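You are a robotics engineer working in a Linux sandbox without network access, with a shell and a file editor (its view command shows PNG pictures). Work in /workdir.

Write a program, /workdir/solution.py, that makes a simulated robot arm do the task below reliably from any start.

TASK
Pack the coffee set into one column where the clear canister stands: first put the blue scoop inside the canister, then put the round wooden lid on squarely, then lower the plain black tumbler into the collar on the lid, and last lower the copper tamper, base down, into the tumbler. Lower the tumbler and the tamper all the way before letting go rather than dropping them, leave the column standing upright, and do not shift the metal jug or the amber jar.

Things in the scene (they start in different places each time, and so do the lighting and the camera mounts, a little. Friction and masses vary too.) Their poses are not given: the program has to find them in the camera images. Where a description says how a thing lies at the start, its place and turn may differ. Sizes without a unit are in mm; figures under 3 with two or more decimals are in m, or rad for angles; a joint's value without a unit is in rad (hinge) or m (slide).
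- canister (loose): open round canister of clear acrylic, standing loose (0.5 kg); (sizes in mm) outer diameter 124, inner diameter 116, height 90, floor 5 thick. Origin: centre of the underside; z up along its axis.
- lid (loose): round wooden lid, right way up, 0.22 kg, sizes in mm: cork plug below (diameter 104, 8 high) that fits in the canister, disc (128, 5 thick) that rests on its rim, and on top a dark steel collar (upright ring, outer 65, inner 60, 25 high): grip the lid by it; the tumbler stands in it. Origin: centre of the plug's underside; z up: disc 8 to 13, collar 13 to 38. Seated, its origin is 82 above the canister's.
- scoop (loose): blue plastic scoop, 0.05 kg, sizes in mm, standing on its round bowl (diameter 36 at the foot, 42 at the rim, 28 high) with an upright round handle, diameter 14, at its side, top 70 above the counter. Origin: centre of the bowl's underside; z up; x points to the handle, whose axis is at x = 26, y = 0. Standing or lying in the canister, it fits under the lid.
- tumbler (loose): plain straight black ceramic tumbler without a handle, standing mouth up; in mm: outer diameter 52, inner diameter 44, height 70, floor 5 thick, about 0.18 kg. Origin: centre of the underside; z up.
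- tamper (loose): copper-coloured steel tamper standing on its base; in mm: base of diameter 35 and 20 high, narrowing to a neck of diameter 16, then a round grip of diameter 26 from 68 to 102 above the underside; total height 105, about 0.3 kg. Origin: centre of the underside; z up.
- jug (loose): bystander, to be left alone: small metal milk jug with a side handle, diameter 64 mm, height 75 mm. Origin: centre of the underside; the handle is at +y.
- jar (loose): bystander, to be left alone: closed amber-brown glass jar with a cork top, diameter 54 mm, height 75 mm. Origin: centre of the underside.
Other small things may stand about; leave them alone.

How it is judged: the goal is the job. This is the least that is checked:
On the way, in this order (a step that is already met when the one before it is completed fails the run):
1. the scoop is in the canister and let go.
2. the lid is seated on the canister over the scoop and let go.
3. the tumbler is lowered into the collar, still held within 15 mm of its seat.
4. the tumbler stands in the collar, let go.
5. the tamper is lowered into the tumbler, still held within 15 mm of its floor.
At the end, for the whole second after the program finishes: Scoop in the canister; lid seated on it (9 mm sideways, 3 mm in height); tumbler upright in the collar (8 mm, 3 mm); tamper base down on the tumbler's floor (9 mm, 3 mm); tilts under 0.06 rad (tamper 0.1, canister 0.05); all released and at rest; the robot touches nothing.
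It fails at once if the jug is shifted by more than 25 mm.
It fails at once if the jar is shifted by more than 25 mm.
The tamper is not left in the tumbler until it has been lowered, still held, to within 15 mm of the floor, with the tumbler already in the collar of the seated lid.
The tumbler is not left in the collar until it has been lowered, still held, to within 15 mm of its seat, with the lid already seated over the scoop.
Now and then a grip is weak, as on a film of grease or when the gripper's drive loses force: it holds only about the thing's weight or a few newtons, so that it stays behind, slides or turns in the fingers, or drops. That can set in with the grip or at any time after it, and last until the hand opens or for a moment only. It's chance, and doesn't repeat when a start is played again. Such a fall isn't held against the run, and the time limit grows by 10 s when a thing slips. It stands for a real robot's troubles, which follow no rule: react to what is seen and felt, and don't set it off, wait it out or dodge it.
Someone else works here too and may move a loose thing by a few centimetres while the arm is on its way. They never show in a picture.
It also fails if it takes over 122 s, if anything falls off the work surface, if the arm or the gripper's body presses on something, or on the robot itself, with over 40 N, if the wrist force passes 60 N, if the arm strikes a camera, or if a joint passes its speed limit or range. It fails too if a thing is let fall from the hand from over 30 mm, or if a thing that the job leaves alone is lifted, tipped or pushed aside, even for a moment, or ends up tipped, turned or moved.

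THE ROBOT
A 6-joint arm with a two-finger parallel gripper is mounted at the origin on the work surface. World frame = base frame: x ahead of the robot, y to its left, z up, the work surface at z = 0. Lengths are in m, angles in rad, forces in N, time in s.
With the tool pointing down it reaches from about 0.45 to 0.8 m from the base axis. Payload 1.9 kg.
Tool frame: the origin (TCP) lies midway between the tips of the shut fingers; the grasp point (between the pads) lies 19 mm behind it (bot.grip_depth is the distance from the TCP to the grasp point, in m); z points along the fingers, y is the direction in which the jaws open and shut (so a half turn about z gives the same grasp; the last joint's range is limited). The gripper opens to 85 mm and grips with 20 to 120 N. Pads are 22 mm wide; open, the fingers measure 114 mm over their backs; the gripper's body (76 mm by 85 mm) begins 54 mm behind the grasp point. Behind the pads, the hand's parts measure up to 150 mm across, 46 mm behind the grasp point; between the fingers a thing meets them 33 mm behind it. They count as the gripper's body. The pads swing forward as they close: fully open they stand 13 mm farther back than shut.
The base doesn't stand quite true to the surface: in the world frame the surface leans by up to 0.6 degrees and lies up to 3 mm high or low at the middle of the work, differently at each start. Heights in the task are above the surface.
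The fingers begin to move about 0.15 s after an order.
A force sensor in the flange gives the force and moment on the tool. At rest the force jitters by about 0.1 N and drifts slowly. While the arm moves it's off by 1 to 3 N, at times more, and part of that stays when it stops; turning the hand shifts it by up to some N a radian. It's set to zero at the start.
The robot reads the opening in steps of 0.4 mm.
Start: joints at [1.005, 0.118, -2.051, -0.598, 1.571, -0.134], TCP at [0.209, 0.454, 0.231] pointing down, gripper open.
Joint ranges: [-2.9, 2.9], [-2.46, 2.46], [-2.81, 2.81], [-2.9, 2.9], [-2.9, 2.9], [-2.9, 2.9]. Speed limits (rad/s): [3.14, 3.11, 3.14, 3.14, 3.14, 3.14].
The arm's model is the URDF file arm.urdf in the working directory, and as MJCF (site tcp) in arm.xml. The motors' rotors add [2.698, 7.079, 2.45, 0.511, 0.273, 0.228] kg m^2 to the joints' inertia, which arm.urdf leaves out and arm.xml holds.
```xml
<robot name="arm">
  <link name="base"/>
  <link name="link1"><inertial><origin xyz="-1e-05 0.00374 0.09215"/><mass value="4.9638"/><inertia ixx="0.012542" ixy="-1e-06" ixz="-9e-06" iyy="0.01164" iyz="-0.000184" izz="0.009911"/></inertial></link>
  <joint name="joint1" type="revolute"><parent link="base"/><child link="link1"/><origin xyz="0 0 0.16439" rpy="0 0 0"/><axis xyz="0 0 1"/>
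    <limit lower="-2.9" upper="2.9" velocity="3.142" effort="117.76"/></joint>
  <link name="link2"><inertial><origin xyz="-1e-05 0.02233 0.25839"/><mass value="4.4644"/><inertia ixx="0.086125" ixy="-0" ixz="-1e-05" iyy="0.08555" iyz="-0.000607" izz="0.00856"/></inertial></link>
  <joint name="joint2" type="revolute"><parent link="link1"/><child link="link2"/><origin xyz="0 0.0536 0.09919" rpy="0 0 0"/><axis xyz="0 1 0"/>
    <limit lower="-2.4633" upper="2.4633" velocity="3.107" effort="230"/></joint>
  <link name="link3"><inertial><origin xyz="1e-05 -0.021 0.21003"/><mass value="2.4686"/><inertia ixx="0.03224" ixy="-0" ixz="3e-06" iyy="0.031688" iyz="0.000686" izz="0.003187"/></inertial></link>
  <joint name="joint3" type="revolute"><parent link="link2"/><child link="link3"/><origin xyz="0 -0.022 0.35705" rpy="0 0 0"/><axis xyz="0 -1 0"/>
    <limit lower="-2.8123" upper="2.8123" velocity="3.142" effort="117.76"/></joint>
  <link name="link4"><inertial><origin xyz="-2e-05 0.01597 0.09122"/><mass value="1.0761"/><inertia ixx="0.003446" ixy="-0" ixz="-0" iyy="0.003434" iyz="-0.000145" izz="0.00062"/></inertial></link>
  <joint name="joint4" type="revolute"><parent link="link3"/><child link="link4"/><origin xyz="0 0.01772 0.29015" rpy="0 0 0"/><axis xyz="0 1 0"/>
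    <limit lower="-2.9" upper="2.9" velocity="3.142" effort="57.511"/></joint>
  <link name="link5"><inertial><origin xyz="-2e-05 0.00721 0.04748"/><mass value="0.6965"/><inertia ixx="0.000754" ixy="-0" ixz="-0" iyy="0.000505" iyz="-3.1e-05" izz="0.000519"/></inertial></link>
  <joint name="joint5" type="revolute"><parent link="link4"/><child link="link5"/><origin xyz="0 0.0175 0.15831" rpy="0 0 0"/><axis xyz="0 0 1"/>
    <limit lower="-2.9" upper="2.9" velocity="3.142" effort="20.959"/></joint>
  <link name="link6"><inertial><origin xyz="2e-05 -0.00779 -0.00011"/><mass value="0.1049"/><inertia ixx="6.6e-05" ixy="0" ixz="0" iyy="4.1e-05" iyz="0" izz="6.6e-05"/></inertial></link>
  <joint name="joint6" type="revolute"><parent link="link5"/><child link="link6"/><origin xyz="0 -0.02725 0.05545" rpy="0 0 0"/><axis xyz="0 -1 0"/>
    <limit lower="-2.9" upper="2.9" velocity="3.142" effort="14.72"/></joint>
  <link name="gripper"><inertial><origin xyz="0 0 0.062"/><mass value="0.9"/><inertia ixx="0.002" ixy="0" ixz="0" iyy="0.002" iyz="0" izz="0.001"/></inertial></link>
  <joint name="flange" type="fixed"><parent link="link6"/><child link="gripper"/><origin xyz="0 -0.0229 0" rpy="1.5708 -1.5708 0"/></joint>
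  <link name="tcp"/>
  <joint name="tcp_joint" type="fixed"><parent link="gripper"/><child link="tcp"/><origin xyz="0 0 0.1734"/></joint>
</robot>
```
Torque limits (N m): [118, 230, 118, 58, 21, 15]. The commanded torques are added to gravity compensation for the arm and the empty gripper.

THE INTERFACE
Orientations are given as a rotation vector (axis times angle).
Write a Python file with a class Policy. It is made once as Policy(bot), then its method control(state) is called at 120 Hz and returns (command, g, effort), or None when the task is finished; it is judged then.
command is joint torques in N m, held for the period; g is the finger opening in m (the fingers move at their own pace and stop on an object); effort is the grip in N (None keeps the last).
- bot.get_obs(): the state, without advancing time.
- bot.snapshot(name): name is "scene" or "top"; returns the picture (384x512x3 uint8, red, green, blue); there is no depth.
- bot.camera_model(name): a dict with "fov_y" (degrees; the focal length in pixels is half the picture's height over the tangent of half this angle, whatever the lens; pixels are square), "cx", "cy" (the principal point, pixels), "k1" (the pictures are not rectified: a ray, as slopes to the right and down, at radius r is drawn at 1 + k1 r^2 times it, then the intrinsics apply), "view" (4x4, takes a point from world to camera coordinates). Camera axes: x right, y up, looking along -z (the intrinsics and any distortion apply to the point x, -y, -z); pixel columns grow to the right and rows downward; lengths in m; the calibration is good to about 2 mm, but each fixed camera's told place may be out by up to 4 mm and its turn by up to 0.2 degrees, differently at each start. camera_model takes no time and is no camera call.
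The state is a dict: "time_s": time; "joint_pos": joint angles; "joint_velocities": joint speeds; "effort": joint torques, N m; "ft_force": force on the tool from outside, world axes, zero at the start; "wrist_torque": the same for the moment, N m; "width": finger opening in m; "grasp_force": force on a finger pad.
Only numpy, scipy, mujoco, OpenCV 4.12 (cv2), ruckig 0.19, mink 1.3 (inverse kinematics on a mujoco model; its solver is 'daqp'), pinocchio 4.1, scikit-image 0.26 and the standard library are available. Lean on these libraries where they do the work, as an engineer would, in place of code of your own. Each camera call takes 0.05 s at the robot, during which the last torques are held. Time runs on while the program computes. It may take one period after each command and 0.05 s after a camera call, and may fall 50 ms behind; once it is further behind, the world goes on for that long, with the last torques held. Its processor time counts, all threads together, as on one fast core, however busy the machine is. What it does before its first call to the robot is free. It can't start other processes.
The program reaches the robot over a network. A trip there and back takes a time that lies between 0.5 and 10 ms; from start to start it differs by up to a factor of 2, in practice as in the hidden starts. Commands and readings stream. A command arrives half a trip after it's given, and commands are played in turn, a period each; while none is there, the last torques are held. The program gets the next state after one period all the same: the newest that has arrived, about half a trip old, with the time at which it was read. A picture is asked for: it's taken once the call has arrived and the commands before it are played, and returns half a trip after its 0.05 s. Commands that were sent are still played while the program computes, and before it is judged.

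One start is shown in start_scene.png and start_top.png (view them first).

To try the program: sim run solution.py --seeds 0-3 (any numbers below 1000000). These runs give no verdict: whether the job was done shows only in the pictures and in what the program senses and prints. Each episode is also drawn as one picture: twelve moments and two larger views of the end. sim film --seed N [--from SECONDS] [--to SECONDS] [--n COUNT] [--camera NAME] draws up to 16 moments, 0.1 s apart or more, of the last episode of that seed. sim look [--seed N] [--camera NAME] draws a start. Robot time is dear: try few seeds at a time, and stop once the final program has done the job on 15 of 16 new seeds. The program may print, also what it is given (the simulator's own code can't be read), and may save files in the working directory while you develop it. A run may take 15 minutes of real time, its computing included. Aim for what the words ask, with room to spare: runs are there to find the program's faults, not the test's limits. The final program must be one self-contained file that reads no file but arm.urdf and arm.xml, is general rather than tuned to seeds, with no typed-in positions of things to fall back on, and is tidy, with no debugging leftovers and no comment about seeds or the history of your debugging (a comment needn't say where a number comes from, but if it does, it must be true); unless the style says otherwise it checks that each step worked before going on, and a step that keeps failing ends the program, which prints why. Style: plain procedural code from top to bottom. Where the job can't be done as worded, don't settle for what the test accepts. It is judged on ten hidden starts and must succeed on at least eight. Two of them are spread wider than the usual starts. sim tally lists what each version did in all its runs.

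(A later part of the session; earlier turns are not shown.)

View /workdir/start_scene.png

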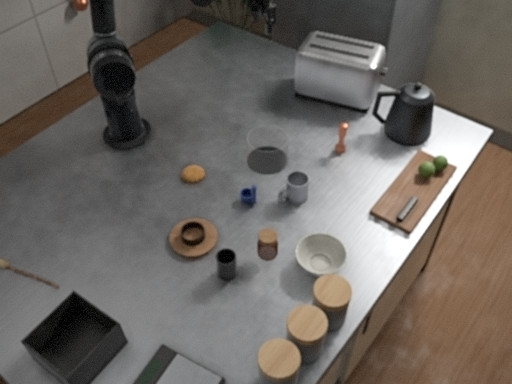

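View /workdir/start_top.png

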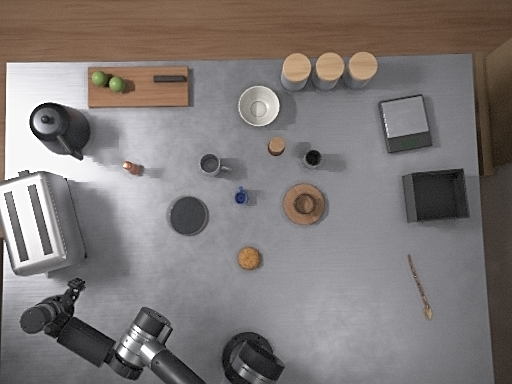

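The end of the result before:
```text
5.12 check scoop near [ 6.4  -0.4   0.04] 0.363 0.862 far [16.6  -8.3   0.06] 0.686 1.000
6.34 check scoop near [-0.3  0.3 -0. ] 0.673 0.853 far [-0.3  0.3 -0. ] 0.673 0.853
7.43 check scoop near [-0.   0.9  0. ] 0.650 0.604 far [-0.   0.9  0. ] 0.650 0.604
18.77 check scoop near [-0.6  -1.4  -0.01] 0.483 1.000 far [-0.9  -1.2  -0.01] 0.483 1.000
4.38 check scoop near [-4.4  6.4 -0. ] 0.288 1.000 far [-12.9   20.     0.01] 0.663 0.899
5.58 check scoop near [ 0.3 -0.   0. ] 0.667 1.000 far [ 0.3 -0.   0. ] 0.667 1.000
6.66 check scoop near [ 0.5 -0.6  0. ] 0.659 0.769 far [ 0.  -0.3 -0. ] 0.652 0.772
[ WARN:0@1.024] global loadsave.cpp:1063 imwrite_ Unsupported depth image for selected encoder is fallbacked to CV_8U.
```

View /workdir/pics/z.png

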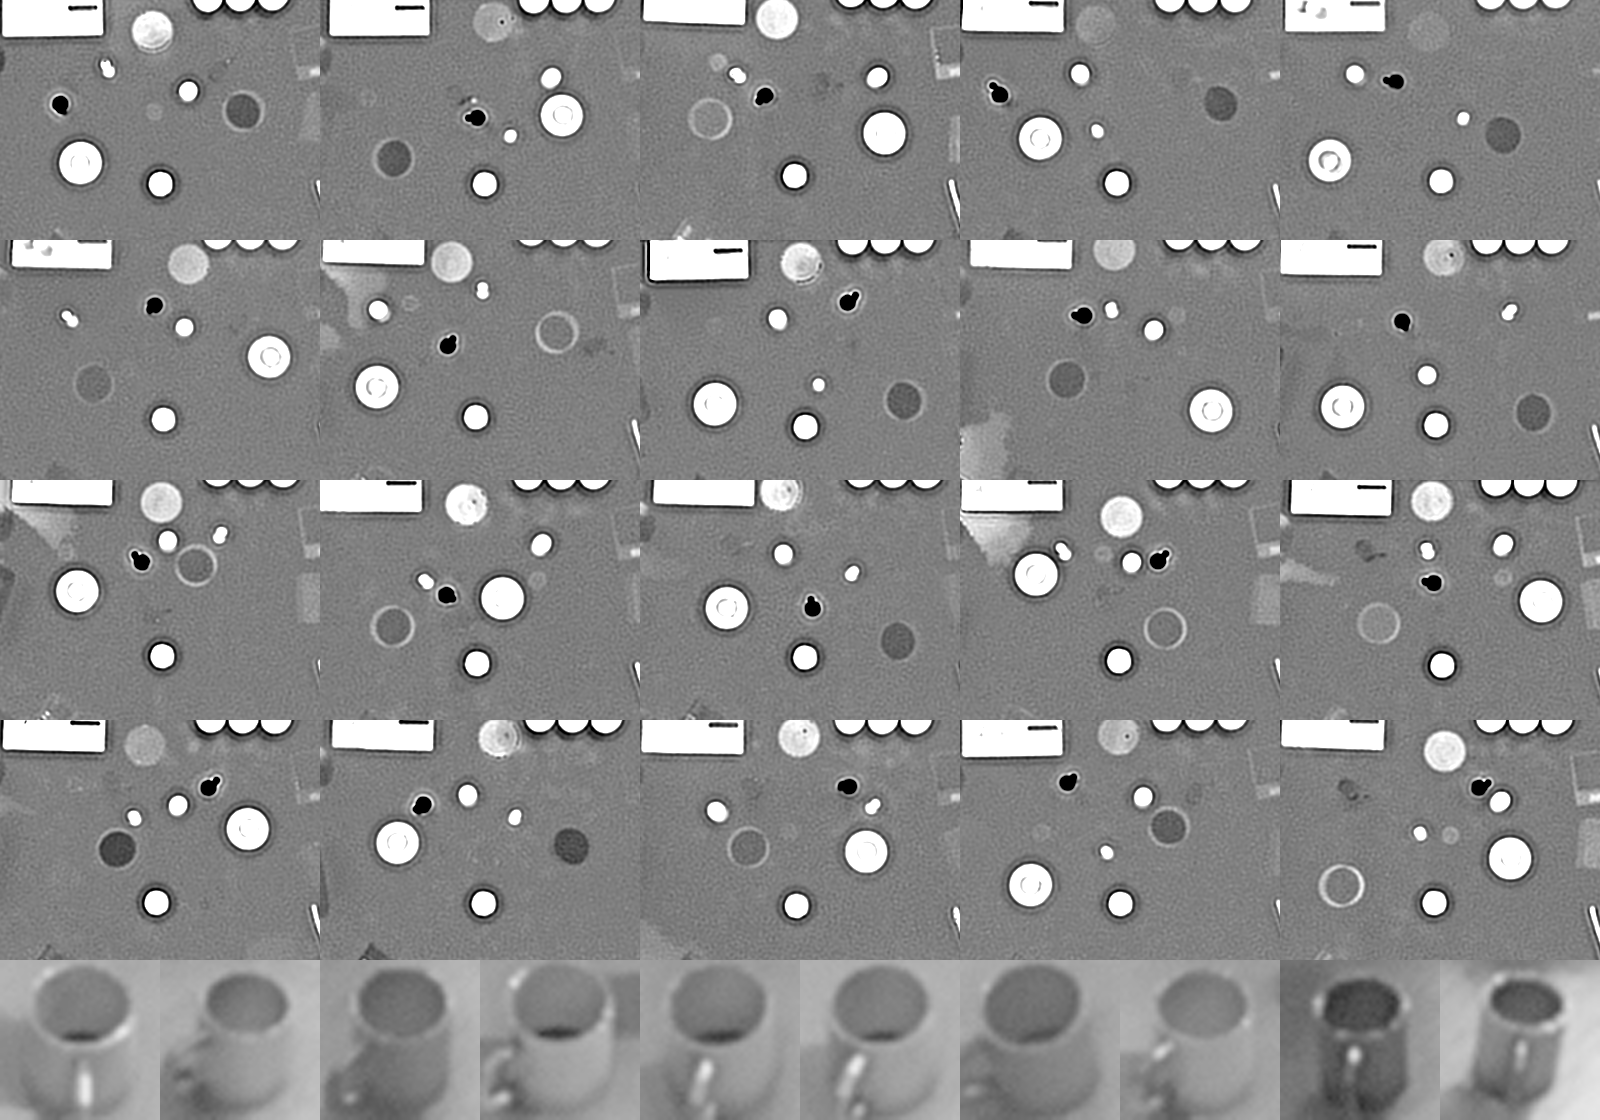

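```bash
cd /workdir; python - <<'E'
s=open('solution.py').read()
def rep(a,b):
    global s
    assert s.count(a)==1,(s.count(a),a)
    s=s.replace(a,b)
rep("from scipy.spatial.transform","from scipy.spatial.distance import cdist\nfrom scipy.spatial.transform")
rep('''# Outlines that show''','''# Upright cylinders (radius, height) the robot keeps out of. The jug's handle may point anywhere.
KEEP_OUT = {name: [(RADIUS[name], HEIGHT[name])] for name in BODY}
KEEP_OUT["lid"] = [(0.064, 0.013), (0.0325, 0.038)]
KEEP_OUT["jug"].append((0.058, 0.064))
CLUTTER_HEIGHT = 0.065

# Ways to lie on the side: (pitch, roll about the own axis).
LYING = {"scoop": [(1.55, 1.05), (1.55, -1.05)], "lid": [], "tumbler": [(np.pi / 2, 0)], "tamper": [(1.625, 0)]}

# Outlines that show''')
rep('''def hand_pieces(opening):''','''def pad_setback(opening):
    """How far the fingertips stand behind the TCP."""
    return 0.013 * (opening / 0.085) ** 2.4


def hand_pieces(opening):''')
rep('''    half = opening / 2 / MM
    back = 13 * (opening / 0.085) ** 2.4
''','''    half, back = opening / 2 / MM, pad_setback(opening) / MM
''')
rep('''for piece in pieces]


# ---------------------------------------------------------------- arm''','''for piece in pieces]


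def body_points(name, at):
    return np.vstack(placed(BODY[name], at))


def middle(name, at):
    return at.p + at.R[:, 2] * HEIGHT[name] / 2


def is_lying(at):
    return at.R[2, 2] < 0.5


def apart(a, b):
    """Horizontal distance."""
    return np.linalg.norm((a - b)[..., :2], axis=-1)


def at_height(p, z):
    return np.r_[p[:2], z]


# ---------------------------------------------------------------- arm''')
rep("GRIP_FORCE = 70.0","FLANGE_TO_TCP = 0.1734\nCLOSING_FORCE = 20.0  # low, because the closing pads press the thing down\nHOLDING_FORCE = 55.0")
rep("rig.opening, GRIP_FORCE","rig.opening, rig.force")
i=s.index("def follow("); j=s.index("def pointing_down")
s=s[:i]+'''def follow(knots, duration, ramp, stop=None, brake=6.0):
    """Run along a joint path; returns True if stop() ended the move early."""
    knots = np.array(knots)
    if (np.abs(knots) > JOINT_LIMIT).any():
        raise Trouble("the move would leave a joint's range")
    if np.abs(knots - rig.goal).max() < 2e-4:
        return False
    path = CubicSpline(np.linspace(0, 1, len(knots)), knots)
    duration = max(duration, np.abs(np.diff(knots, axis=0)).max() * (len(knots) - 1) / JOINT_SPEED)
    request, timing = ruckig.InputParameter(1), ruckig.Trajectory(1)
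    request.target_position = [1.0]
    request.max_velocity = [1 / duration]
    request.max_acceleration = [1.5 / duration / ramp]
    request.max_jerk = [4.5 / duration / ramp ** 2]
    ruckig.Ruckig(1).calculate(request, timing)
    yield from wait(2 * DT)
    start, t = rig.state["time_s"], 0.0
    while t < timing.duration:
        t = min(rig.state["time_s"] - start, timing.duration)
        (s,), (ds,), (dds,) = timing.at_time(t)
        if stop and stop():
            speed = path(s, 1) * ds
            steps = int(np.abs(speed).max() / brake / DT)
            for left in range(steps, 0, -1):
                s = min(1.0, s + ds * left / steps * DT)
                rig.goal = path(s)
                yield servo(path(s, 1) * ds * left / steps, -speed / steps / DT)
            rig.goal = np.array(rig.state["joint_pos"])
            return True
        rig.goal = path(s)
        yield servo(path(s, 1) * ds, path(s, 2) * ds ** 2 + path(s, 1) * dds)
    return False


def plan(points, R):
    """Joint knots that take the TCP through the points while the hand turns evenly to R."""
    start = tool_pose(rig.goal)
    turn = Rotation.from_matrix(R @ start.R.T).as_rotvec()
    knots = [rig.goal]
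    for i, p in enumerate(points, 1):
        knots.append(solve_joints(p, rot(turn * i / len(points)) @ start.R, knots[-1]))
    return knots


def move(p, R=None, speed=0.2, ramp=0.3, stop=None):
    """Straight move of the TCP."""
    start = tool_pose(rig.goal)
    knots = plan(np.linspace(start.p, p, 7)[1:], start.R if R is None else R)
    return (yield from follow(knots, np.linalg.norm(p - start.p) / speed, ramp, stop))


def rise(distance, speed=0.2, stop=None):
    return (yield from move(tool_pose(rig.goal).p + UP * max(distance, 0), speed=speed, stop=stop))


def arc(start, end, bulge=0.0):
    """Points of a way round the base axis, which stays within reach."""
    ends = [(np.hypot(x, y), np.arctan2(y, x), z) for x, y, z in (start, end)]
    radius, angle, z = np.linspace(*ends, 15).T
    radius += bulge * np.sin(np.linspace(0, np.pi, 15))
    return np.c_[radius * np.cos(angle), radius * np.sin(angle), z]


def travel(points, R, speed, stop=None):
    length = np.linalg.norm(np.diff(points, axis=0), axis=1).sum()
    return (yield from follow(plan(points[1:], R), length / speed, 0.45, stop, brake=1.5))


def move_joints(q, speed=1.0, stop=None):
    return (yield from follow([rig.goal, q], np.abs(q - rig.goal).max() / speed, 0.5, stop, brake=2.5))


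def feel_down(distance, speed, force=5.0):
    """Lower the hand by up to the distance; returns True if something resisted."""
    if distance < MM:
        return False
    yield from wait(0.08)
    zero = wrench(8)

    def resisted():
        push = (wrench(2) - zero)[:3]
        return push[2] > force or np.linalg.norm(push) > 3 * force or dropped()

    goal = tool_pose(rig.goal).p - distance * surface_frame()[:, 2]
    return (yield from move(goal, speed=speed, ramp=0.2, stop=resisted))


def set_fingers(opening):
    """Order an opening and wait until the fingers have stopped."""
    rig.opening, rig.force = opening, CLOSING_FORCE
    yield from wait(0.25)
    widths = deque([np.inf], maxlen=10)
    for _ in range(150):
        widths.append(rig.state["width"])
        if max(widths) - min(widths) < 0.6 * MM:
            break
        yield servo()


def dropped():
    return rig.held is not None and rig.state["width"] < JOBS[rig.held.name].width - 0.008


def slipping():
    return dropped() or rig.state["grasp_force"] < 0.3 * HOLDING_FORCE


def held_pose():
    tool = tool_pose()
    return pose(tool.p + tool.R @ rig.held.p, tool.R @ rig.held.R)


'''+s[j:]
rep('''[:2] / (0.5 * MM) for pixel, h, p in rig.anchors]''',''' @ axes / (0.5 * MM) for pixel, h, p, axes in rig.anchors]''')
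rep('''        maps[name] = cv2.filter2D(colour - tint * soft, -1, DEBLUR) / 10
''','''        maps[name] = np.maximum(cv2.filter2D(colour - tint * soft, -1, DEBLUR) / 10, -0.4)
''')
rep('''def middle(name, at):
    return at.p + at.R[:, 2] * HEIGHT[name] / 2


def clear_masks''','def clear_masks')
i=s.index("def clear_masks"); j=s.index("def scores")
s=s[:i]+'''def clear_masks(name, at, cameras):
    """Per camera, the pixels where neither the robot nor another thing hides this one."""
    masks = {}
    for view in cameras:
        camera = rig.cameras[view]
        mask = np.ones_like(rig.views[view]["clear"])
        if name == "tamper" and "tumbler" in rig.packed and apart(at.p, rig.things["tumbler"].p) < 0.015:
            paint(mask, camera, placed(BODY["tumbler"], rig.things["tumbler"]))
            paint(mask, camera, placed(circle(26, 70), rig.things["tumbler"]), 1)
        depth = np.linalg.norm(middle(name, at) - camera.eye)
        for other, there in rig.things.items():
            if other not in (name, "canister") and np.linalg.norm(middle(other, there) - camera.eye) < depth:
                paint(mask, camera, placed(BODY[other], there))
        masks[view] = cv2.erode(mask * rig.views[view]["clear"], np.ones((3, 3), np.uint8))
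    return masks


'''+s[j:]
rep('''def paint(mask, camera, pieces):
    for piece in pieces:
        cv2.fillConvexPoly(mask, cv2.convexHull(np.round(project(camera, piece) * 16).astype(np.int32)), 0, shift=4)''',
'''def paint(mask, camera, pieces, value=0):
    for piece in pieces:
        corners = np.round(project(camera, piece) * 16).astype(np.int32)
        cv2.fillConvexPoly(mask, cv2.convexHull(corners), value, shift=4)''')
i=s.index("def fit_turning")
s=s[:i]+'''def refit(name, at, reach):
    """Fit in both cameras, and over turns about the vertical if those change the thing's look."""
    masks = clear_masks(name, at, CAMERAS)
    best = fit(name, at, reach, masks)
    if name == "scoop" or is_lying(at):
        for turns, span in ((np.arange(12) * np.pi / 6, 0.012), (np.linspace(-0.24, 0.24, 7), 0.004)):
            centre = middle(name, best)
            tries = [pose(centre + rot(UP * a) @ (best.p - centre), rot(UP * a) @ best.R) for a in turns]
            best = max((fit(name, t, span, masks) for t in tries), key=lambda f: f.score)
    return best


def resting(name, R, centre):
    """The pose, turned by R, in which the thing rests on the surface with its middle over a point."""
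    at = pose(on_surface(centre) - R[:, 2] * HEIGHT[name] / 2, R)
    points = body_points(name, at)
    return pose(at.p - UP * (points[:, 2] - surface_z(points)).min(), R)


def candidates(name, turns, count, allowed):
    """The poses on the surface that look most like the thing from above, on the allowed pixels."""
    found = []
    for x, y in np.ndindex(4, 7):
        tile = on_surface(WORK_MIDDLE + 0.15 * np.array([x - 1.5, y - 3]), 0.02)
        shifts = grid(0.075, 0.005)
        shifts = shifts[sample(allowed, project(rig.cameras["top"], tile + shifts)[None])[0] > 0.5]
        for R in turns if len(shifts) else []:
            at = resting(name, R, tile)
            score = scores(name, at, shifts, {"top": rig.views["top"]["clear"]}, 2.0)[0]
            found += [(score[i], pose(at.p + shifts[i], R)) for i in np.argsort(score)[-12:]]
    best = []
    for _, at in sorted(found, key=lambda entry: -entry[0]):
        if len(best) < count and all(apart(middle(name, at), middle(name, other)) > 0.025 for other in best):
            best.append(at)
    return best


def vacant_pixels(name):
    """Pixels of the top picture that no other known thing covers."""
    mask = np.ones_like(rig.views["top"]["clear"])
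    for other, there in rig.things.items():
        if other != name:
            paint(mask, rig.cameras["top"], placed(BODY[other], there))
    return cv2.erode(mask, np.ones((7, 7), np.uint8))


def fit_apart(name, at):
    """Fit the thing in each camera by itself, so that the cameras' errors do not matter."""
    above = fit(name, at, 0.008, clear_masks(name, at, ["top"]))
    aside = fit(name, above, 0.018, clear_masks(name, at, ["scene"]))
    return above, aside


def find_clutter():
    """Points on undescribed things: whatever else is coloured, or brighter than the counter around it."""
    view = rig.views["top"]
    luma = np.clip(-16 * view["dark"], 0, 255).astype(np.uint8)
    odd = (np.abs(view["blue"]) > 0.3) | (luma > 1.2 * cv2.medianBlur(luma, 61))
    odd = cv2.morphologyEx((odd * vacant_pixels(None)).astype(np.uint8), cv2.MORPH_OPEN, np.ones((5, 5), np.uint8))
    points = on_surface(WORK_MIDDLE, CLUTTER_HEIGHT / 2) + grid(0.5, 0.007)
    points = points[np.abs(points[:, 0] - WORK_MIDDLE[0]) < 0.32]
    return points[sample(odd, project(rig.cameras["top"], points)[None])[0] > 0, :2]


def first_survey():
    """Find every thing, and make the two cameras agree on them."""
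    yield from look()
    for name in BODY:
        places = candidates(name, [np.eye(3)], 5, vacant_pixels(name))
        fits = [fit_apart(name, at) for at in places]
        above, aside = max(fits, key=lambda f: f[0].score + f[1].score)
        note("cand", name, np.sort([f[0].score + f[1].score for f in fits])[::-1])
        if above.score + aside.score < 0.6:
            raise Trouble(f"the {name} is not in the pictures")
        rig.things[name] = above
        if name not in ("scoop", "jug"):
            rig.pairs.append((project(rig.cameras["top"], middle(name, above)),
                              project(rig.cameras["scene"], middle(name, aside)), HEIGHT[name] / 2))
        yield servo()
    calibrate()
    for name, at in rig.things.items():
        rig.things[name] = refit(name, pose(on_surface(at.p), surface_frame()), 0.012)
    rig.clutter, rig.first_view = find_clutter(), rig.views["top"]
    note("survey", rig.fix * 1e3, {n: (t.p * 1e3, t.score) for n, t in rig.things.items()})


def column_marker():
    """The thing by which the column's place is best seen."""
    return "lid" if "lid" in rig.packed else "canister"


def loose_things():
    return [name for name in rig.things if name not in ["canister"] + rig.packed]


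def follow_moves(names):
    """Compare things with the latest pictures and follow those that were moved; returns True if any was."""
    moved = False
    for name in names:
        at = rig.things[name]
        masks = clear_masks(name, at, CAMERAS)
        near, far = fit(name, at, 0.002, masks), fit(name, at, 0.06, masks)
        note("check", name, "near", (near.p - at.p) * 1e3, near.score, near.shown, "far", (far.p - at.p) * 1e3, far.score, far.shown)
        if near.shown < 0.3 or apart(far.p, at.p) < 0.007:
            continue
        far = refit(name, far, 0.004)
        if far.score > max(0.42, near.score + 0.12) and far.shown > 0.3:
            print(f"The {name} has been moved.")
            for other in set(["canister"] + rig.packed) if name == column_marker() else []:
                rig.things[other] = pose(rig.things[other].p + far.p - at.p, rig.things[other].R)
            rig.things[name], moved = far, True
    return moved


def match(name, at):
    """How well the latest pictures show the thing at a pose."""
    seen = fit(name, at, 0.004, clear_masks(name, at, CAMERAS))
    note("match", name, (seen.p - at.p) * 1e3, seen.score, seen.shown)
    return seen.score


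def seat_pose(name):
    base = rig.things[JOBS[name].on]
    return pose(base.p + base.R[:, 2] * JOBS[name].seat, base.R)


def is_seated(name):
    at, seat = rig.things[name], seat_pose(name)
    if name == "scoop":
        return apart(at.p, seat.p) < 0.055
    return apart(at.p, seat.p) < 0.009 and abs(at.p[2] - seat.p[2]) < 0.004 and not is_lying(at)


def find_again(name):
    """Search for a lost thing, with the arm at home: on the column, or standing or lying beside it."""
    former = rig.things.pop(name, None)
    view, seat, job = rig.views["top"], seat_pose(name), JOBS[name]
    change = sum(np.abs(view[kind] - rig.first_view[kind]) for kind in ("dark", "warm", "blue"))
    changed = cv2.dilate((cv2.blur(change, (3, 3)) > 1).astype(np.float32), np.ones((5, 5), np.uint8))
    allowed = changed * vacant_pixels("canister" if name == "scoop" else name)
    upright = [surface_frame()]
    lying = [rot(UP * yaw) @ rot([0, pitch, 0]) @ rot(UP * roll)
             for pitch, roll in LYING[name] for yaw in np.arange(12) * np.pi / 6]
    guesses = candidates(name, upright, 3, allowed) + [rig.first_poses[name]] + ([former] if former else [])
    for at in candidates(name, lying, 3, allowed):
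        guesses += [resting(name, R, middle(name, at)) for R in lying[::12]]
    options = []
    for at in guesses:
        options.append(refit(name, at, 0.012))
        yield servo()
    if name != "scoop":
        options.append(refit(name, seat, 0.004))
        options[-1].score += 0.03
        for height in {job.rim + rig.things[job.on].p[2], rig.things["canister"].p[2] + 0.095 * (name != "lid")}:
            options.append(refit(name, pose(at_height(seat.p, height), seat.R), 0.06))
    note("options", *["\\n      %s z %s %.2f %.2f" % (o.p * 1e3, o.R[:, 2], o.score, o.shown) for o in options])
    best = max(options, key=lambda f: f.score)
    if best.score < 0.38:
        raise Trouble(f"the {name} is nowhere to be seen")
    rig.things[name] = best


def note(*words):
    pass


# ---------------------------------------------------------------- keeping clear

def gap_to_things(points, name):
    """Distance from each point to the nearest described thing other than the named one."""
    gaps = []
    for other, there in rig.things.items():
        local = (points - there.p) @ there.R
        for radius, height in KEEP_OUT[other] if other != name else []:
            gaps.append(np.maximum(np.hypot(local[:, 0], local[:, 1]) - radius,
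                                   np.abs(local[:, 2] - height / 2) - height / 2))
    return np.min(gaps, axis=0)


def gap_to_clutter(points):
    """Distance from each point to the nearest undescribed thing."""
    gaps = points[:, 2] - surface_z(points) - CLUTTER_HEIGHT
    low = gaps < 0.06
    gaps[low] = np.maximum(gaps[low], cdist(points[low, :2], rig.clutter).min(1, initial=1.0) - 0.004)
    return gaps


def robot_gap(q, name, opening):
    """The least distance from hand and forearm to anything but the named thing; the fingers may touch the surface."""
    local = np.vstack(hand_pieces(opening))
    tool = tool_pose(q)
    arm = np.vstack([np.linspace(a, b, 5) for a, b in zip(DATA.xpos[3:6], DATA.xpos[4:7])])
    points = np.vstack([local @ tool.R.T + tool.p, arm])
    thickness = np.r_[np.zeros(len(local)), np.full(len(arm), 0.06)]
    above = np.where(np.r_[local[:, 2] > -0.045, np.zeros(len(arm), bool)], 1, points[:, 2] - surface_z(points))
    return (np.min([gap_to_things(points, name), gap_to_clutter(points) + 0.008, above], axis=0) - thickness).min()


def safe_height():
    """A height that clears every thing, with room for a held thing to have slid down in the fingers."""
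    return max(body_points(name, at)[:, 2].max() for name, at in rig.things.items()) + 0.03


def free_spots(near, radius):
    """Places within easy reach that have so much room around them, the nearest first."""
    spots = on_surface(near, 0.01) + grid(0.4, 0.025)
    reach = np.hypot(spots[:, 0], spots[:, 1])
    spots = spots[(reach > 0.44) & (reach < 0.72) & (np.abs(spots[:, 1]) < 0.38) | (apart(spots, near) < MM)]
    room = np.minimum(gap_to_things(spots, None), gap_to_clutter(spots))
    spots = spots[room > min(radius, room.max() - 0.01)]
    return spots[np.argsort(apart(spots, near))]


def carrying_way(name, end):
    """The way to a point that passes least over other things, in case the held thing falls."""
    def cost(bulge):
        points = arc(tool_pose(rig.goal).p, end, bulge)
        reach = np.hypot(points[:, 0], points[:, 1])
        total = 0.02 * abs(bulge) + 100 * (reach.min() < min(0.43, reach[0], reach[-1]) - MM or
                                           reach.max() > max(0.72, reach[0], reach[-1]) + MM)
        for other in loose_things():
            overlap = RADIUS[name] + RADIUS[other] + 0.04 - apart(points, rig.things[other].p)
            total += (1 if other in JOBS else 3) * np.maximum(overlap, 0).mean()
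        return total

    span = min(0.15, 0.4 * apart(tool_pose(rig.goal).p, end))
    return arc(tool_pose(rig.goal).p, end, min(np.linspace(-span, span, 13), key=cost))


def go_home():
    """Take the arm out of the pictures and look."""
    yield from rise(safe_height() + 0.01 - tool_pose(rig.goal).p[2])
    yield from move_joints(rig.home)
    yield from look()
    follow_moves([column_marker()])


# ---------------------------------------------------------------- picking

def grip_point(name):
    at = rig.things[name]
    return at.p + at.R @ JOBS[name].at


def choose_grip(name, opening):
    """The jaws' heading with most room, and a quarter turn after it if there is room to sweep through that."""
    p, yaws = grip_point(name), np.arange(12) * np.pi / 12
    hands = [np.vstack(placed(hand_pieces(opening), pose(p, pointing_down(yaw)))) for yaw in yaws]
    room = np.array([min(gap_to_things(hand, name).min(), max(gap_to_clutter(hand).min(), 0.004), 0.02)
                     for hand in hands])
    swept = np.min([np.roll(room, -k) for k in range(7)], axis=0)
    turn = np.pi / 2 if name != "scoop" and swept.max() > 0.007 else 0.0
    headings = np.array([easiest_yaw(yaw, p, turn) for yaw in yaws])
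    now = tool_pose(rig.goal).R[:, 1]
    effort = np.abs(headings - np.arctan2(now[1], now[0]))
    note("room", name, room * 1e3, turn)
    return headings[np.argmax((swept if turn else room) - 0.001 * effort)], turn


def reach_for(name, opening):
    """Bring the open fingers around the standing thing, looking again on the way down."""
    rig.opening = opening
    for _ in range(4):
        yaw, turn = choose_grip(name, opening)
        p = grip_point(name)
        yield from rise(safe_height() - tool_pose(rig.goal).p[2])
        yield from travel(arc(tool_pose(rig.goal).p, at_height(p, safe_height())), pointing_down(yaw), 0.45)
        yield from look()
        if follow_moves(loose_things() + [column_marker()]):
            continue
        if match(name, rig.things[name]) < 0.25:
            raise Trouble(f"the {name} is not where it was")
        over = rig.things[name].p[2] + HEIGHT[name] + 0.012
        yield from move(at_height(p, over), speed=0.15)
        yield from look()
        if follow_moves([name]):
            continue
        if (yield from feel_down(over - p[2], 0.05)):
            raise Trouble(f"the fingers met something on the way down to the {name}")
        return yaw, turn
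    raise Trouble(f"the {name} keeps moving")


def take_hold(name, at):
    """Close the fingers on the thing that is at the given pose."""
    yield from set_fingers(0.0)
    note("grip", name, rig.state["width"], rig.state["grasp_force"])
    if abs(rig.state["width"] - JOBS[name].width) > 0.005:
        raise Trouble(f"the fingers did not close on the {name}")
    tool = tool_pose()
    rig.held = SimpleNamespace(name=name, p=(at.p - tool.p) @ tool.R, R=tool.R.T @ at.R, centred=False)
    del rig.things[name]


def calibrate_on_lid():
    """The gripped lid's place is known from the arm, which shows how far out the cameras are."""
    yield from look()
    at, tool = held_pose(), tool_pose()
    seen = fit("lid", at, 0.012, clear_masks("lid", at, ["scene"]))
    note("gripped", (seen.p - at.p) * 1e3, seen.score, seen.shown)
    if seen.score < 0.4 or seen.shown < 0.25:
        return
    centre, before = middle("lid", at), rig.cameras["top"]
    known = tool.R[:, :2] if rig.held.centred else tool.R[:, 1:2]
    rig.anchors = [(project(rig.cameras["scene"], middle("lid", seen)), centre[2] - surface_z(centre), centre, known)]
    heights = {name: there.p[2] - surface_z(there.p) for name, there in rig.things.items()}
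    floor = surface_z(centre)
    calibrate()
    for name, there in rig.things.items():
        p = unproject(rig.cameras["top"], project(before, there.p), heights[name], rig.fix)
        rig.things[name] = pose(p, there.R)
    rig.held.p = rig.held.p + (surface_z(centre) - floor) * UP @ tool.R
    note("anchored", rig.fix * 1e3)


def lift_off():
    """Lift a little, tighten the grip and make sure that it holds."""
    rig.force = HOLDING_FORCE
    yield from rise(0.008, speed=0.04)
    if slipping():
        raise Trouble(f"the grip on the {rig.held.name} is weak")


def pick(name):
    """Flat jaws centre a round thing one way only, so it is first squeezed crosswise if there is room."""
    opening = JOBS[name].width + JOBS[name].spare
    yaw, turn = yield from reach_for(name, opening)
    if turn:
        yield from set_fingers(0.0)
        yield from set_fingers(opening)
        yield from move(grip_point(name), pointing_down(yaw + turn))
    rig.things[name].p += at_height(tool_pose().p - grip_point(name), 0)
    yield from take_hold(name, rig.things[name])
    rig.held.centred = bool(turn)
    if name == "lid":
        yield from calibrate_on_lid()
    yield from lift_off()


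# ---------------------------------------------------------------- placing

def height_of_held():
    points = body_points(rig.held.name, held_pose())
    return (points[:, 2] - surface_z(points)).min() - (0.008 if rig.held.name == "lid" else 0)


def let_go():
    name = rig.held.name
    rig.things[name], rig.held = held_pose(), None
    yield from set_fingers(JOBS[name].width + JOBS[name].spare * 0.8)


def over_seat(name, height):
    """Tool pose that holds the thing at a height over its base, the jaws in line with the scene camera."""
    base = rig.things[JOBS[name].on]
    toward = rig.cameras["scene"].eye - base.p
    R = pointing_down(easiest_yaw(np.arctan2(toward[1], toward[0]), base.p))
    centre = rig.held.p + rig.held.R @ [0.018 if name == "scoop" else 0, 0, 0]
    return base.p + surface_frame()[:, 2] * height - R @ centre, R


def follow_slide(name):
    """Look whether the thing has slid in the fingers; returns True if so. It can only slide between the pads."""
    at, tool = held_pose(), tool_pose()
    masks = clear_masks(name, at, ["scene"])
    near = fit(name, at, 0.002, masks, tool.R[:, [0, 2]])
    far = fit(name, pose(at.p + 0.012 * tool.R[:, 2], at.R), 0.016, masks, tool.R[:, [0, 2]])
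    slide = (far.p - at.p) @ tool.R
    note("held", name, slide * 1e3, far.score, far.shown, near.score)
    if far.shown < 0.42 or far.score < 0.5:
        return False
    if far.score < near.score + 0.06:
        slide *= [not rig.held.centred, 0, 0]
    rig.held.p = rig.held.p + slide
    rig.held.centred = True
    return np.linalg.norm(slide) > 0.007


def carry_over(name):
    """Bring the held thing over its seat, wherever that is by then."""
    hover = JOBS[name].rim + 0.03
    p, R = over_seat(name, hover)
    z = max(p[2], safe_height() + tool_pose().p[2] - held_pose().p[2])

    def give_up():
        return dropped() or slipping() and apart(held_pose().p, p) > 0.1

    if ((yield from rise(z - tool_pose(rig.goal).p[2], 0.18, give_up)) or
            (yield from travel(carrying_way(name, at_height(p, z)), R, 0.25, give_up))):
        raise Trouble(f"the {name} is slipping")
    for _ in range(4):
        yield from look()
        if dropped():
            raise Trouble(f"the {name} fell out of the fingers")
        slid, moved = follow_slide(name), follow_moves([column_marker()])
        yield from move(at_height(over_seat(name, hover)[0], z), R, speed=0.1, stop=dropped)
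        if not (slid or moved):
            return
    raise Trouble(f"the {name} and its seat do not stay put")


def off_the_rim():
    """Ease off the rim; returns the direction away from the point of contact, found from the wrist's moment."""
    yield from move(tool_pose(rig.goal).p - UP * 0.4 * MM, speed=0.005)
    yield from wait(0.2)
    pressed = wrench(15)
    yield from rise(0.003, speed=0.01)
    yield from wait(0.2)
    (fx, fy, fz), (mx, my, _) = (pressed - wrench(15)).reshape(2, 3)
    tool = tool_pose()
    dx, dy, dz = held_pose().p - (tool.p - FLANGE_TO_TCP * tool.R[:, 2])
    contact = np.array([dz * fx - my - dx * fz, dz * fy + mx - dy * fz, 0])
    note("rim", pressed - wrench(15), contact / fz * 1e3)
    return -unit(contact)


def lower_into_seat(name):
    """Lower the held thing until it rests; returns True if it was felt to rest on its seat."""
    job, base = JOBS[name], rig.things[JOBS[name].on]

    def height():
        return (held_pose().p - base.p) @ surface_frame()[:, 2]

    for _ in range(5):
        for stage, speed in ((job.rim + 0.005, 0.06), (job.rim - 0.005, 0.025), (job.seat + 0.006, 0.06),
                             (job.seat - 0.007, 0.02)):
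            felt = yield from feel_down(height() - stage, speed)
            if felt:
                break
        note("contact", name, felt, (height() - job.seat) * 1e3)
        if dropped():
            raise Trouble(f"the {name} fell out of the fingers")
        if height() < job.rim - 0.004:
            rig.lowered = True
            return felt and abs(height() - job.seat) < 0.005
        away = yield from off_the_rim()
        yield from look()
        if follow_moves([column_marker()]):
            yield from carry_over(name)
            base = rig.things[job.on]
        elif not follow_slide(name):
            yield from move(tool_pose(rig.goal).p + 0.004 * away, speed=0.02)
    raise Trouble(f"the {name} keeps landing on the rim")


def place(name):
    yield from carry_over(name)
    felt = yield from lower_into_seat(name)
    yield from let_go()
    yield from rise(safe_height() - tool_pose(rig.goal).p[2])
    yield from look()
    if not felt or match(name, rig.things[name]) < 0.3:
        raise Trouble(f"the {name} may not be seated")


# ---------------------------------------------------------------- putting things right

def lower_to_surface():
    """Lower the held thing until it rests on the surface, and let go."""
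    for stage, speed in ((0.035, 0.15), (0.008, 0.06), (-0.012, 0.03)):
        if (yield from feel_down(height_of_held() - stage, speed)):
            break
    yield from let_go()


def put_down():
    """Put the held thing on the nearest free spot."""
    name, at = rig.held.name, held_pose()
    if height_of_held() > 0.03 and not dropped():
        spot = free_spots(at.p, RADIUS[name] + 0.015)[0]
        if apart(spot, at.p) > MM:
            yield from rise(safe_height() - at.p[2], stop=dropped)
            here = tool_pose(rig.goal)
            yield from travel(arc(here.p, here.p + at_height(spot - at.p, 0)), here.R, 0.25, dropped)
    yield from (let_go() if dropped() else lower_to_surface())


def joints_if_clear(tool, name, opening):
    """Joints for a tool pose, or None if it is out of reach or the robot would touch something there."""
    heading = np.arctan2(tool.p[1], tool.p[0])
    jaws = np.arctan2(tool.R[1, 1], tool.R[0, 1])
    home = tool_pose(rig.home).R[:, 1]
    last = rig.home[5] + heading - rig.home[0] - (jaws - np.arctan2(home[1], home[0]))
    try:
        q = solve_joints(tool.p, tool.R, np.r_[heading, rig.home[1:5], (last + np.pi) % (2 * np.pi) - np.pi])
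    except Trouble:
        return None
    natural = (np.abs(q) < JOINT_LIMIT - 0.1).all() and -2.55 < q[2] < -0.35 and 0.4 < q[4] < 2.75
    return q if natural and robot_gap(q, name, opening) > 0.005 else None


def joints_above(tool, name, opening, start, margin):
    """Joints low over a tool pose from which the joint move to start keeps the TCP clear by the margin."""
    for z in (0.15, 0.2, 0.25, 0.3):
        q = joints_if_clear(pose(at_height(tool.p, z), tool.R), name, opening)
        if q is not None and all(robot_gap(between, name, opening) > 0.01 and
                                 gap_to_things(tool_pose(between).p[None], name)[0] > margin and
                                 tool_pose(between).p[2] > 0.14 for between in np.linspace(start, q, 9)[1:-1]):
            return q
    return None


def plan_put(name, grip, R, start, opening):
    """Joints over a free spot where the thing, held at grip, can be put down turned by R and about the vertical."""
    at = rig.things[name]
    del rig.things[name]
    spots = free_spots(at.p * [0.85, 0.85, 1], 0.07)[::4][:25]
    rig.things[name] = at
    behind = R @ (at.R[:, 2] - grip.R[:, 2])
    for spot in spots:
        for aside in (0.0, 0.7, -0.7):
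            turn = rot(UP * (np.arctan2(spot[1], spot[0]) + aside - np.arctan2(behind[1], behind[0]))) @ R
            goal = resting(name, turn @ at.R, spot)
            tool = pose(goal.p + turn @ (grip.p - at.p), turn @ grip.R)
            if joints_if_clear(tool, name, opening) is not None:
                q = joints_above(tool, name, opening, start, 0.1)
                if q is not None:
                    return q
    return None


def plan_turn(name, opening):
    """A slanted grip from which the lying thing can be stood up; failing that, an upright one
    from which it can be laid down again with its top pointing outward."""
    at = rig.things[name]
    axis = unit(at_height(at.R[:, 2], 0))
    centre = at.p + at.R @ (JOBS[name].at + UP * 0.013)
    stand = rot(unit(np.cross(axis, UP)) * np.arccos(at.R[2, 2]))
    for slant in (0.8, 0.6, 0.45, 0.0):
        for side in (1, -1):
            z, y = -np.cos(slant) * UP - np.sin(slant) * axis, side * np.cross(UP, axis)
            grip = pose(centre + 0.015 * z, np.c_[np.cross(y, z), y, z])
            if joints_if_clear(grip, name, opening) is None:
                continue
            first = joints_above(grip, name, opening, rig.home, 0.02)
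            second = None if first is None else plan_put(name, grip, stand if slant else np.eye(3), first, opening)
            if second is not None:
                note("turn", slant, side, first, second)
                return grip, first, second
    raise Trouble(f"the {name} lies where the hand cannot stand it up")


def turn_up(name):
    opening = rig.opening = JOBS[name].width + 0.024
    grip, first, second = plan_turn(name, opening)
    yield from move_joints(first, 1.2)
    yield from look()
    if follow_moves([name]):
        raise Trouble(f"the {name} has rolled")
    yield from move(grip.p + UP * 0.05, speed=0.15)
    if (yield from feel_down(0.05, 0.04)):
        yield from rise(pad_setback(opening) - pad_setback(JOBS[name].width) + 1.5 * MM, speed=0.02)
    yield from take_hold(name, rig.things[name])
    yield from lift_off()
    if ((yield from move(tool_pose(first).p, speed=0.18, stop=slipping)) or
            (yield from move_joints(second, 1.2, slipping))):
        raise Trouble(f"the {name} is slipping")
    yield from lower_to_surface()


def relocate(name):
    """After a step that went wrong: empty the hand and find out where the thing is."""
    stayed_low = rig.held is not None and height_of_held() < 0.03 and not is_lying(held_pose())
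    if rig.held is not None:
        yield from put_down()
    if stayed_low and tool_pose().R[2, 2] < -0.99:
        at = pose(on_surface(rig.things[name].p), rig.things[name].R)
        yield from rise(safe_height() - tool_pose(rig.goal).p[2])
        yield from look()
        rig.things[name] = refit(name, at, 0.008)
        note("quick", (rig.things[name].p - at.p) * 1e3, rig.things[name].score)
        if rig.things[name].score > 0.5:
            return
    yield from go_home()
    yield from find_again(name)
    follow_moves([other for other in loose_things() if other != name])


# ---------------------------------------------------------------- the job

def pack(name):
    """Get one thing into its seat. A tumbler or tamper that fell into it is lifted out and lowered properly."""
    rig.lowered = name in ("scoop", "lid")
    for _ in range(6):
        try:
            if not is_lying(rig.things[name]):
                yield from pick(name)
                yield from place(name)
                return
            yield from turn_up(name)
        except Trouble as trouble:
            print(f"Trying again: {trouble}.")
        yield from relocate(name)
        if is_seated(name):
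            if rig.lowered:
                return
        else:
            rig.lowered = name in ("scoop", "lid")
    raise Trouble(f"the {name} could not be packed in six tries")


def do_job():
    try:
        yield from first_survey()
        rig.first_poses = {name: pose(at.p, at.R) for name, at in rig.things.items()}
        for name in JOBS:
            yield from pack(name)
            rig.packed.append(name)
        yield from go_home()
        for name in ("lid", "tumbler", "tamper"):
            if match(name, rig.things[name]) < 0.3:
                raise Trouble(f"the {name} is not seen in its seat at the end")
        print("The coffee set is packed.")
    except Trouble as trouble:
        print(f"Stopped: {trouble}.")
    yield from wait(0.2)


class Policy:
    def __init__(self, bot):
        rig.bot = bot
        rig.told = {name: bot.camera_model(name) for name in CAMERAS}
        rig.fix = np.zeros(len(CALIBRATION_SPREAD))
        rig.cameras = {name: make_camera(name, rig.fix) for name in CAMERAS}
        rig.views, rig.things, rig.pairs, rig.anchors, rig.packed = {}, {}, [], [], []
        rig.goal = rig.home = np.array(bot.get_obs()["joint_pos"])
        rig.integral, rig.wrenches = np.zeros(6), deque(maxlen=30)
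        rig.opening, rig.force, rig.held = 0.085, CLOSING_FORCE, None
        self.commands = do_job()

    def control(self, state):
        rig.state = state
        rig.wrenches.append(np.r_[state["ft_force"], state["wrist_torque"]])
        return next(self.commands, None)
'''
s=s.replace('''    points = body_points(rig.held.name, held_pose())
    return (points[:, 2] - surface_z(points)).min() - (0.008 if rig.held.name == "lid" else 0)''','''    points = body_points(rig.held.name, held_pose())
    return (points[:, 2] - surface_z(points)).min()''')
s=s.replace('"lid": cylinder(64, 8, 13) + cylinder(32.5, 13, 38),','"lid": cylinder(52, 0, 8) + cylinder(64, 8, 13) + cylinder(32.5, 13, 38),')
s=s.replace('''        for height in {job.rim + rig.things[job.on].p[2], rig.things["canister"].p[2] + 0.095 * (name != "lid")}:
''','''        ledges = [rig.things[job.on].p[2] + job.rim] + ([rig.things["lid"].p[2] + 0.013] if name != "lid" else [])
        for height in ledges:
''')
open('solution.py','w').write(s)
E
cat > dev/t5b.py <<'E'
import sys,time; sys.path.insert(0,'dev')
from t5 import *
ims=[]
for i,f in enumerate(sorted(glob.glob('data/g*.pkl'))):
    o=[]; s.note=lambda *w:o.append('%s %.2f/%.2f'%(w[1],w[2][0],w[2][1] if len(w[2])>1 else 0)) if w[0]=='cand' else None
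    t=time.time(); d=start(f); t=time.time()-t
    print(i,'%.1fs'%t,*o,'scoop %.2f'%rig.things['scoop'].score,len(rig.clutter),[round(choose_grip(n,JOBS[n].width+JOBS[n].spare)[1]) for n in JOBS])
    im=d['top']['imgs'][0][:,:,::-1].copy()
    u=np.round(project(rig.cameras['top'],np.c_[rig.clutter,np.full(len(rig.clutter),.03)])).astype(int); im[u[:,1],u[:,0]]=(0,255,0)
    for n in JOBS:
        rig.goal=solve_joints(at_height(rig.things[n].p,.2),pointing_down(np.arctan2(*rig.things[n].p[1::-1])+1),rig.home); at=rig.things.pop(n)
        w=carrying_way(n,rig.things['canister'].p); w[:,2]=0.04; cv2.polylines(im,[np.round(project(rig.cameras['top'],w)).astype('i')],False,(0,255,255))
    ims.append(im[70:310,90:410])
cv2.imwrite('pics/z.png',np.vstack([np.hstack(ims[i:i+5]) for i in range(0,20,5)]))
E
python dev/t5b.py
```

View /workdir/pics/z.png

```text
0 3.3s lid 1.51/0.63 scoop 0.91/0.36 canister 0.94/0.50 jar 1.42/1.05 tamper 1.53/0.82 tumbler 1.45/1.07 jug 1.17/0.89 scoop 0.65 1204 [0, 2, 2, 2]
1 3.1s lid 1.49/0.58 scoop 1.04/0.36 canister 1.12/0.65 jar 1.31/1.00 tamper 1.46/0.74 tumbler 1.45/1.15 jug 1.24/0.95 scoop 0.73 1459 [0, 2, 0, 2]
2 3.2s lid 1.53/0.53 scoop 0.87/0.36 canister 1.05/0.62 jar 1.30/1.04 tamper 1.37/0.77 tumbler 1.43/1.01 jug 1.20/0.86 scoop 0.65 1114 [0, 2, 2, 2]
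3 3.4s lid 1.50/0.49 scoop 1.23/0.82 canister 1.00/0.58 jar 1.38/1.00 tamper 1.45/0.80 tumbler 1.44/1.02 jug 1.16/0.92 scoop 0.68 984 [0, 2, 2, 2]
4 3.3s lid 1.42/0.41 scoop 0.91/0.35 canister 1.06/0.57 jar 1.26/0.98 tamper 1.42/0.69 tumbler 1.35/0.89 jug 1.04/0.80 scoop 0.70 1015 [0, 0, 2, 2]
5 3.3s lid 1.48/0.53 scoop 0.89/0.33 canister 1.09/0.90 jar 1.22/0.98 tamper 1.47/0.74 tumbler 1.35/0.97 jug 1.17/0.72 scoop 0.69 1054 [0, 2, 0, 2]
6 3.2s lid 1.45/0.50 scoop 0.76/0.33 canister 1.00/0.63 jar 1.29/1.01 tamper 1.44/0.73 tumbler 1.41/0.95 jug 1.16/0.83 scoop 0.66 1265 [0, 2, 2, 2]
7 3.2s lid 1.54/0.50 scoop 0.96/0.74 canister 1.11/0.50 jar 1.37/1.02 tamper 1.50/0.84 tumbler 1.44/1.02 jug 1.20/0.96 scoop 0.71 1183 [0, 2, 2, 2]
8 3.3s lid 1.38/0.46 scoop 0.77/0.31 canister 1.07/0.52 jar 1.25/0.68 tamper 1.36/0.61 tumbler 1.36/0.93 jug 1.08/0.83 scoop 0.59 929 [0, 2, 2, 2]
9 3.4s lid 1.53/0.40 scoop 0.94/0.39 canister 1.03/0.58 jar 1.26/1.03 tamper 1.45/0.74 tumbler 1.43/1.25 jug 1.37/0.94 scoop 0.66 1223 [0, 0, 2, 2]
10 3.3s lid 1.59/0.55 scoop 1.16/1.16 canister 1.03/0.58 jar 1.35/1.04 tamper 1.46/0.80 tumbler 1.40/0.93 jug 1.20/0.85 scoop 0.73 1532 [0, 0, 0, 2]
11 3.3s lid 1.44/0.41 scoop 0.98/0.82 canister 1.12/0.59 jar 1.29/0.96 tamper 1.46/0.74 tumbler 1.31/0.93 jug 1.10/0.84 scoop 0.69 1149 [0, 2, 2, 2]
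12 3.0s lid 1.50/0.51 scoop 1.41/0.36 canister 1.05/0.64 jar 1.31/1.03 tamper 1.49/0.72 tumbler 1.51/1.33 jug 1.45/0.90 scoop 0.70 1082 [0, 2, 2, 2]
13 3.1s lid 1.56/0.50 scoop 0.92/0.39 canister 1.09/0.49 jar 1.41/1.04 tamper 1.35/0.78 tumbler 1.32/0.94 jug 1.07/0.96 scoop 0.65 1666 [0, 2, 2, 2]
14 2.7s lid 1.52/0.48 scoop 0.98/0.41 canister 1.12/0.61 jar 1.31/1.04 tamper 1.49/0.79 tumbler 1.39/1.27 jug 1.39/0.88 scoop 0.70 1319 [0, 2, 2, 2]
15 2.6s lid 1.56/0.43 scoop 0.93/0.75 canister 1.17/0.57 jar 1.33/1.05 tamper 1.48/1.30 tumbler 1.52/1.27 jug 1.39/0.91 scoop 0.70 1214 [0, 2, 2, 2]
16 2.6s lid 1.31/0.53 scoop 0.80/0.32 canister 1.04/0.53 jar 1.32/1.02 tamper 1.44/0.75 tumbler 1.38/1.01 jug 1.24/0.87 scoop 0.59 1080 [0, 2, 2, 2]
17 2.9s lid 1.40/0.41 scoop 0.81/0.39 canister 0.98/0.46 jar 1.21/1.07 tamper 1.41/0.76 tumbler 1.36/1.06 jug 1.16/0.85 scoop 0.64 1019 [0, 2, 2, 2]
18 2.9s lid 1.54/0.43 scoop 0.80/0.31 canister 1.09/0.64 jar 1.34/1.02 tamper 1.46/0.76 tumbler 1.46/0.97 jug 1.13/0.83 scoop 0.70 1212 [0, 2, 2, 2]
19 2.7s lid 1.51/0.64 scoop 0.94/0.34 canister 1.07/0.62 jar 1.30/1.00 tamper 1.45/0.73 tumbler 1.43/1.16 jug 1.31/0.80 scoop 0.69 1049 [0, 2, 2, 2]
```

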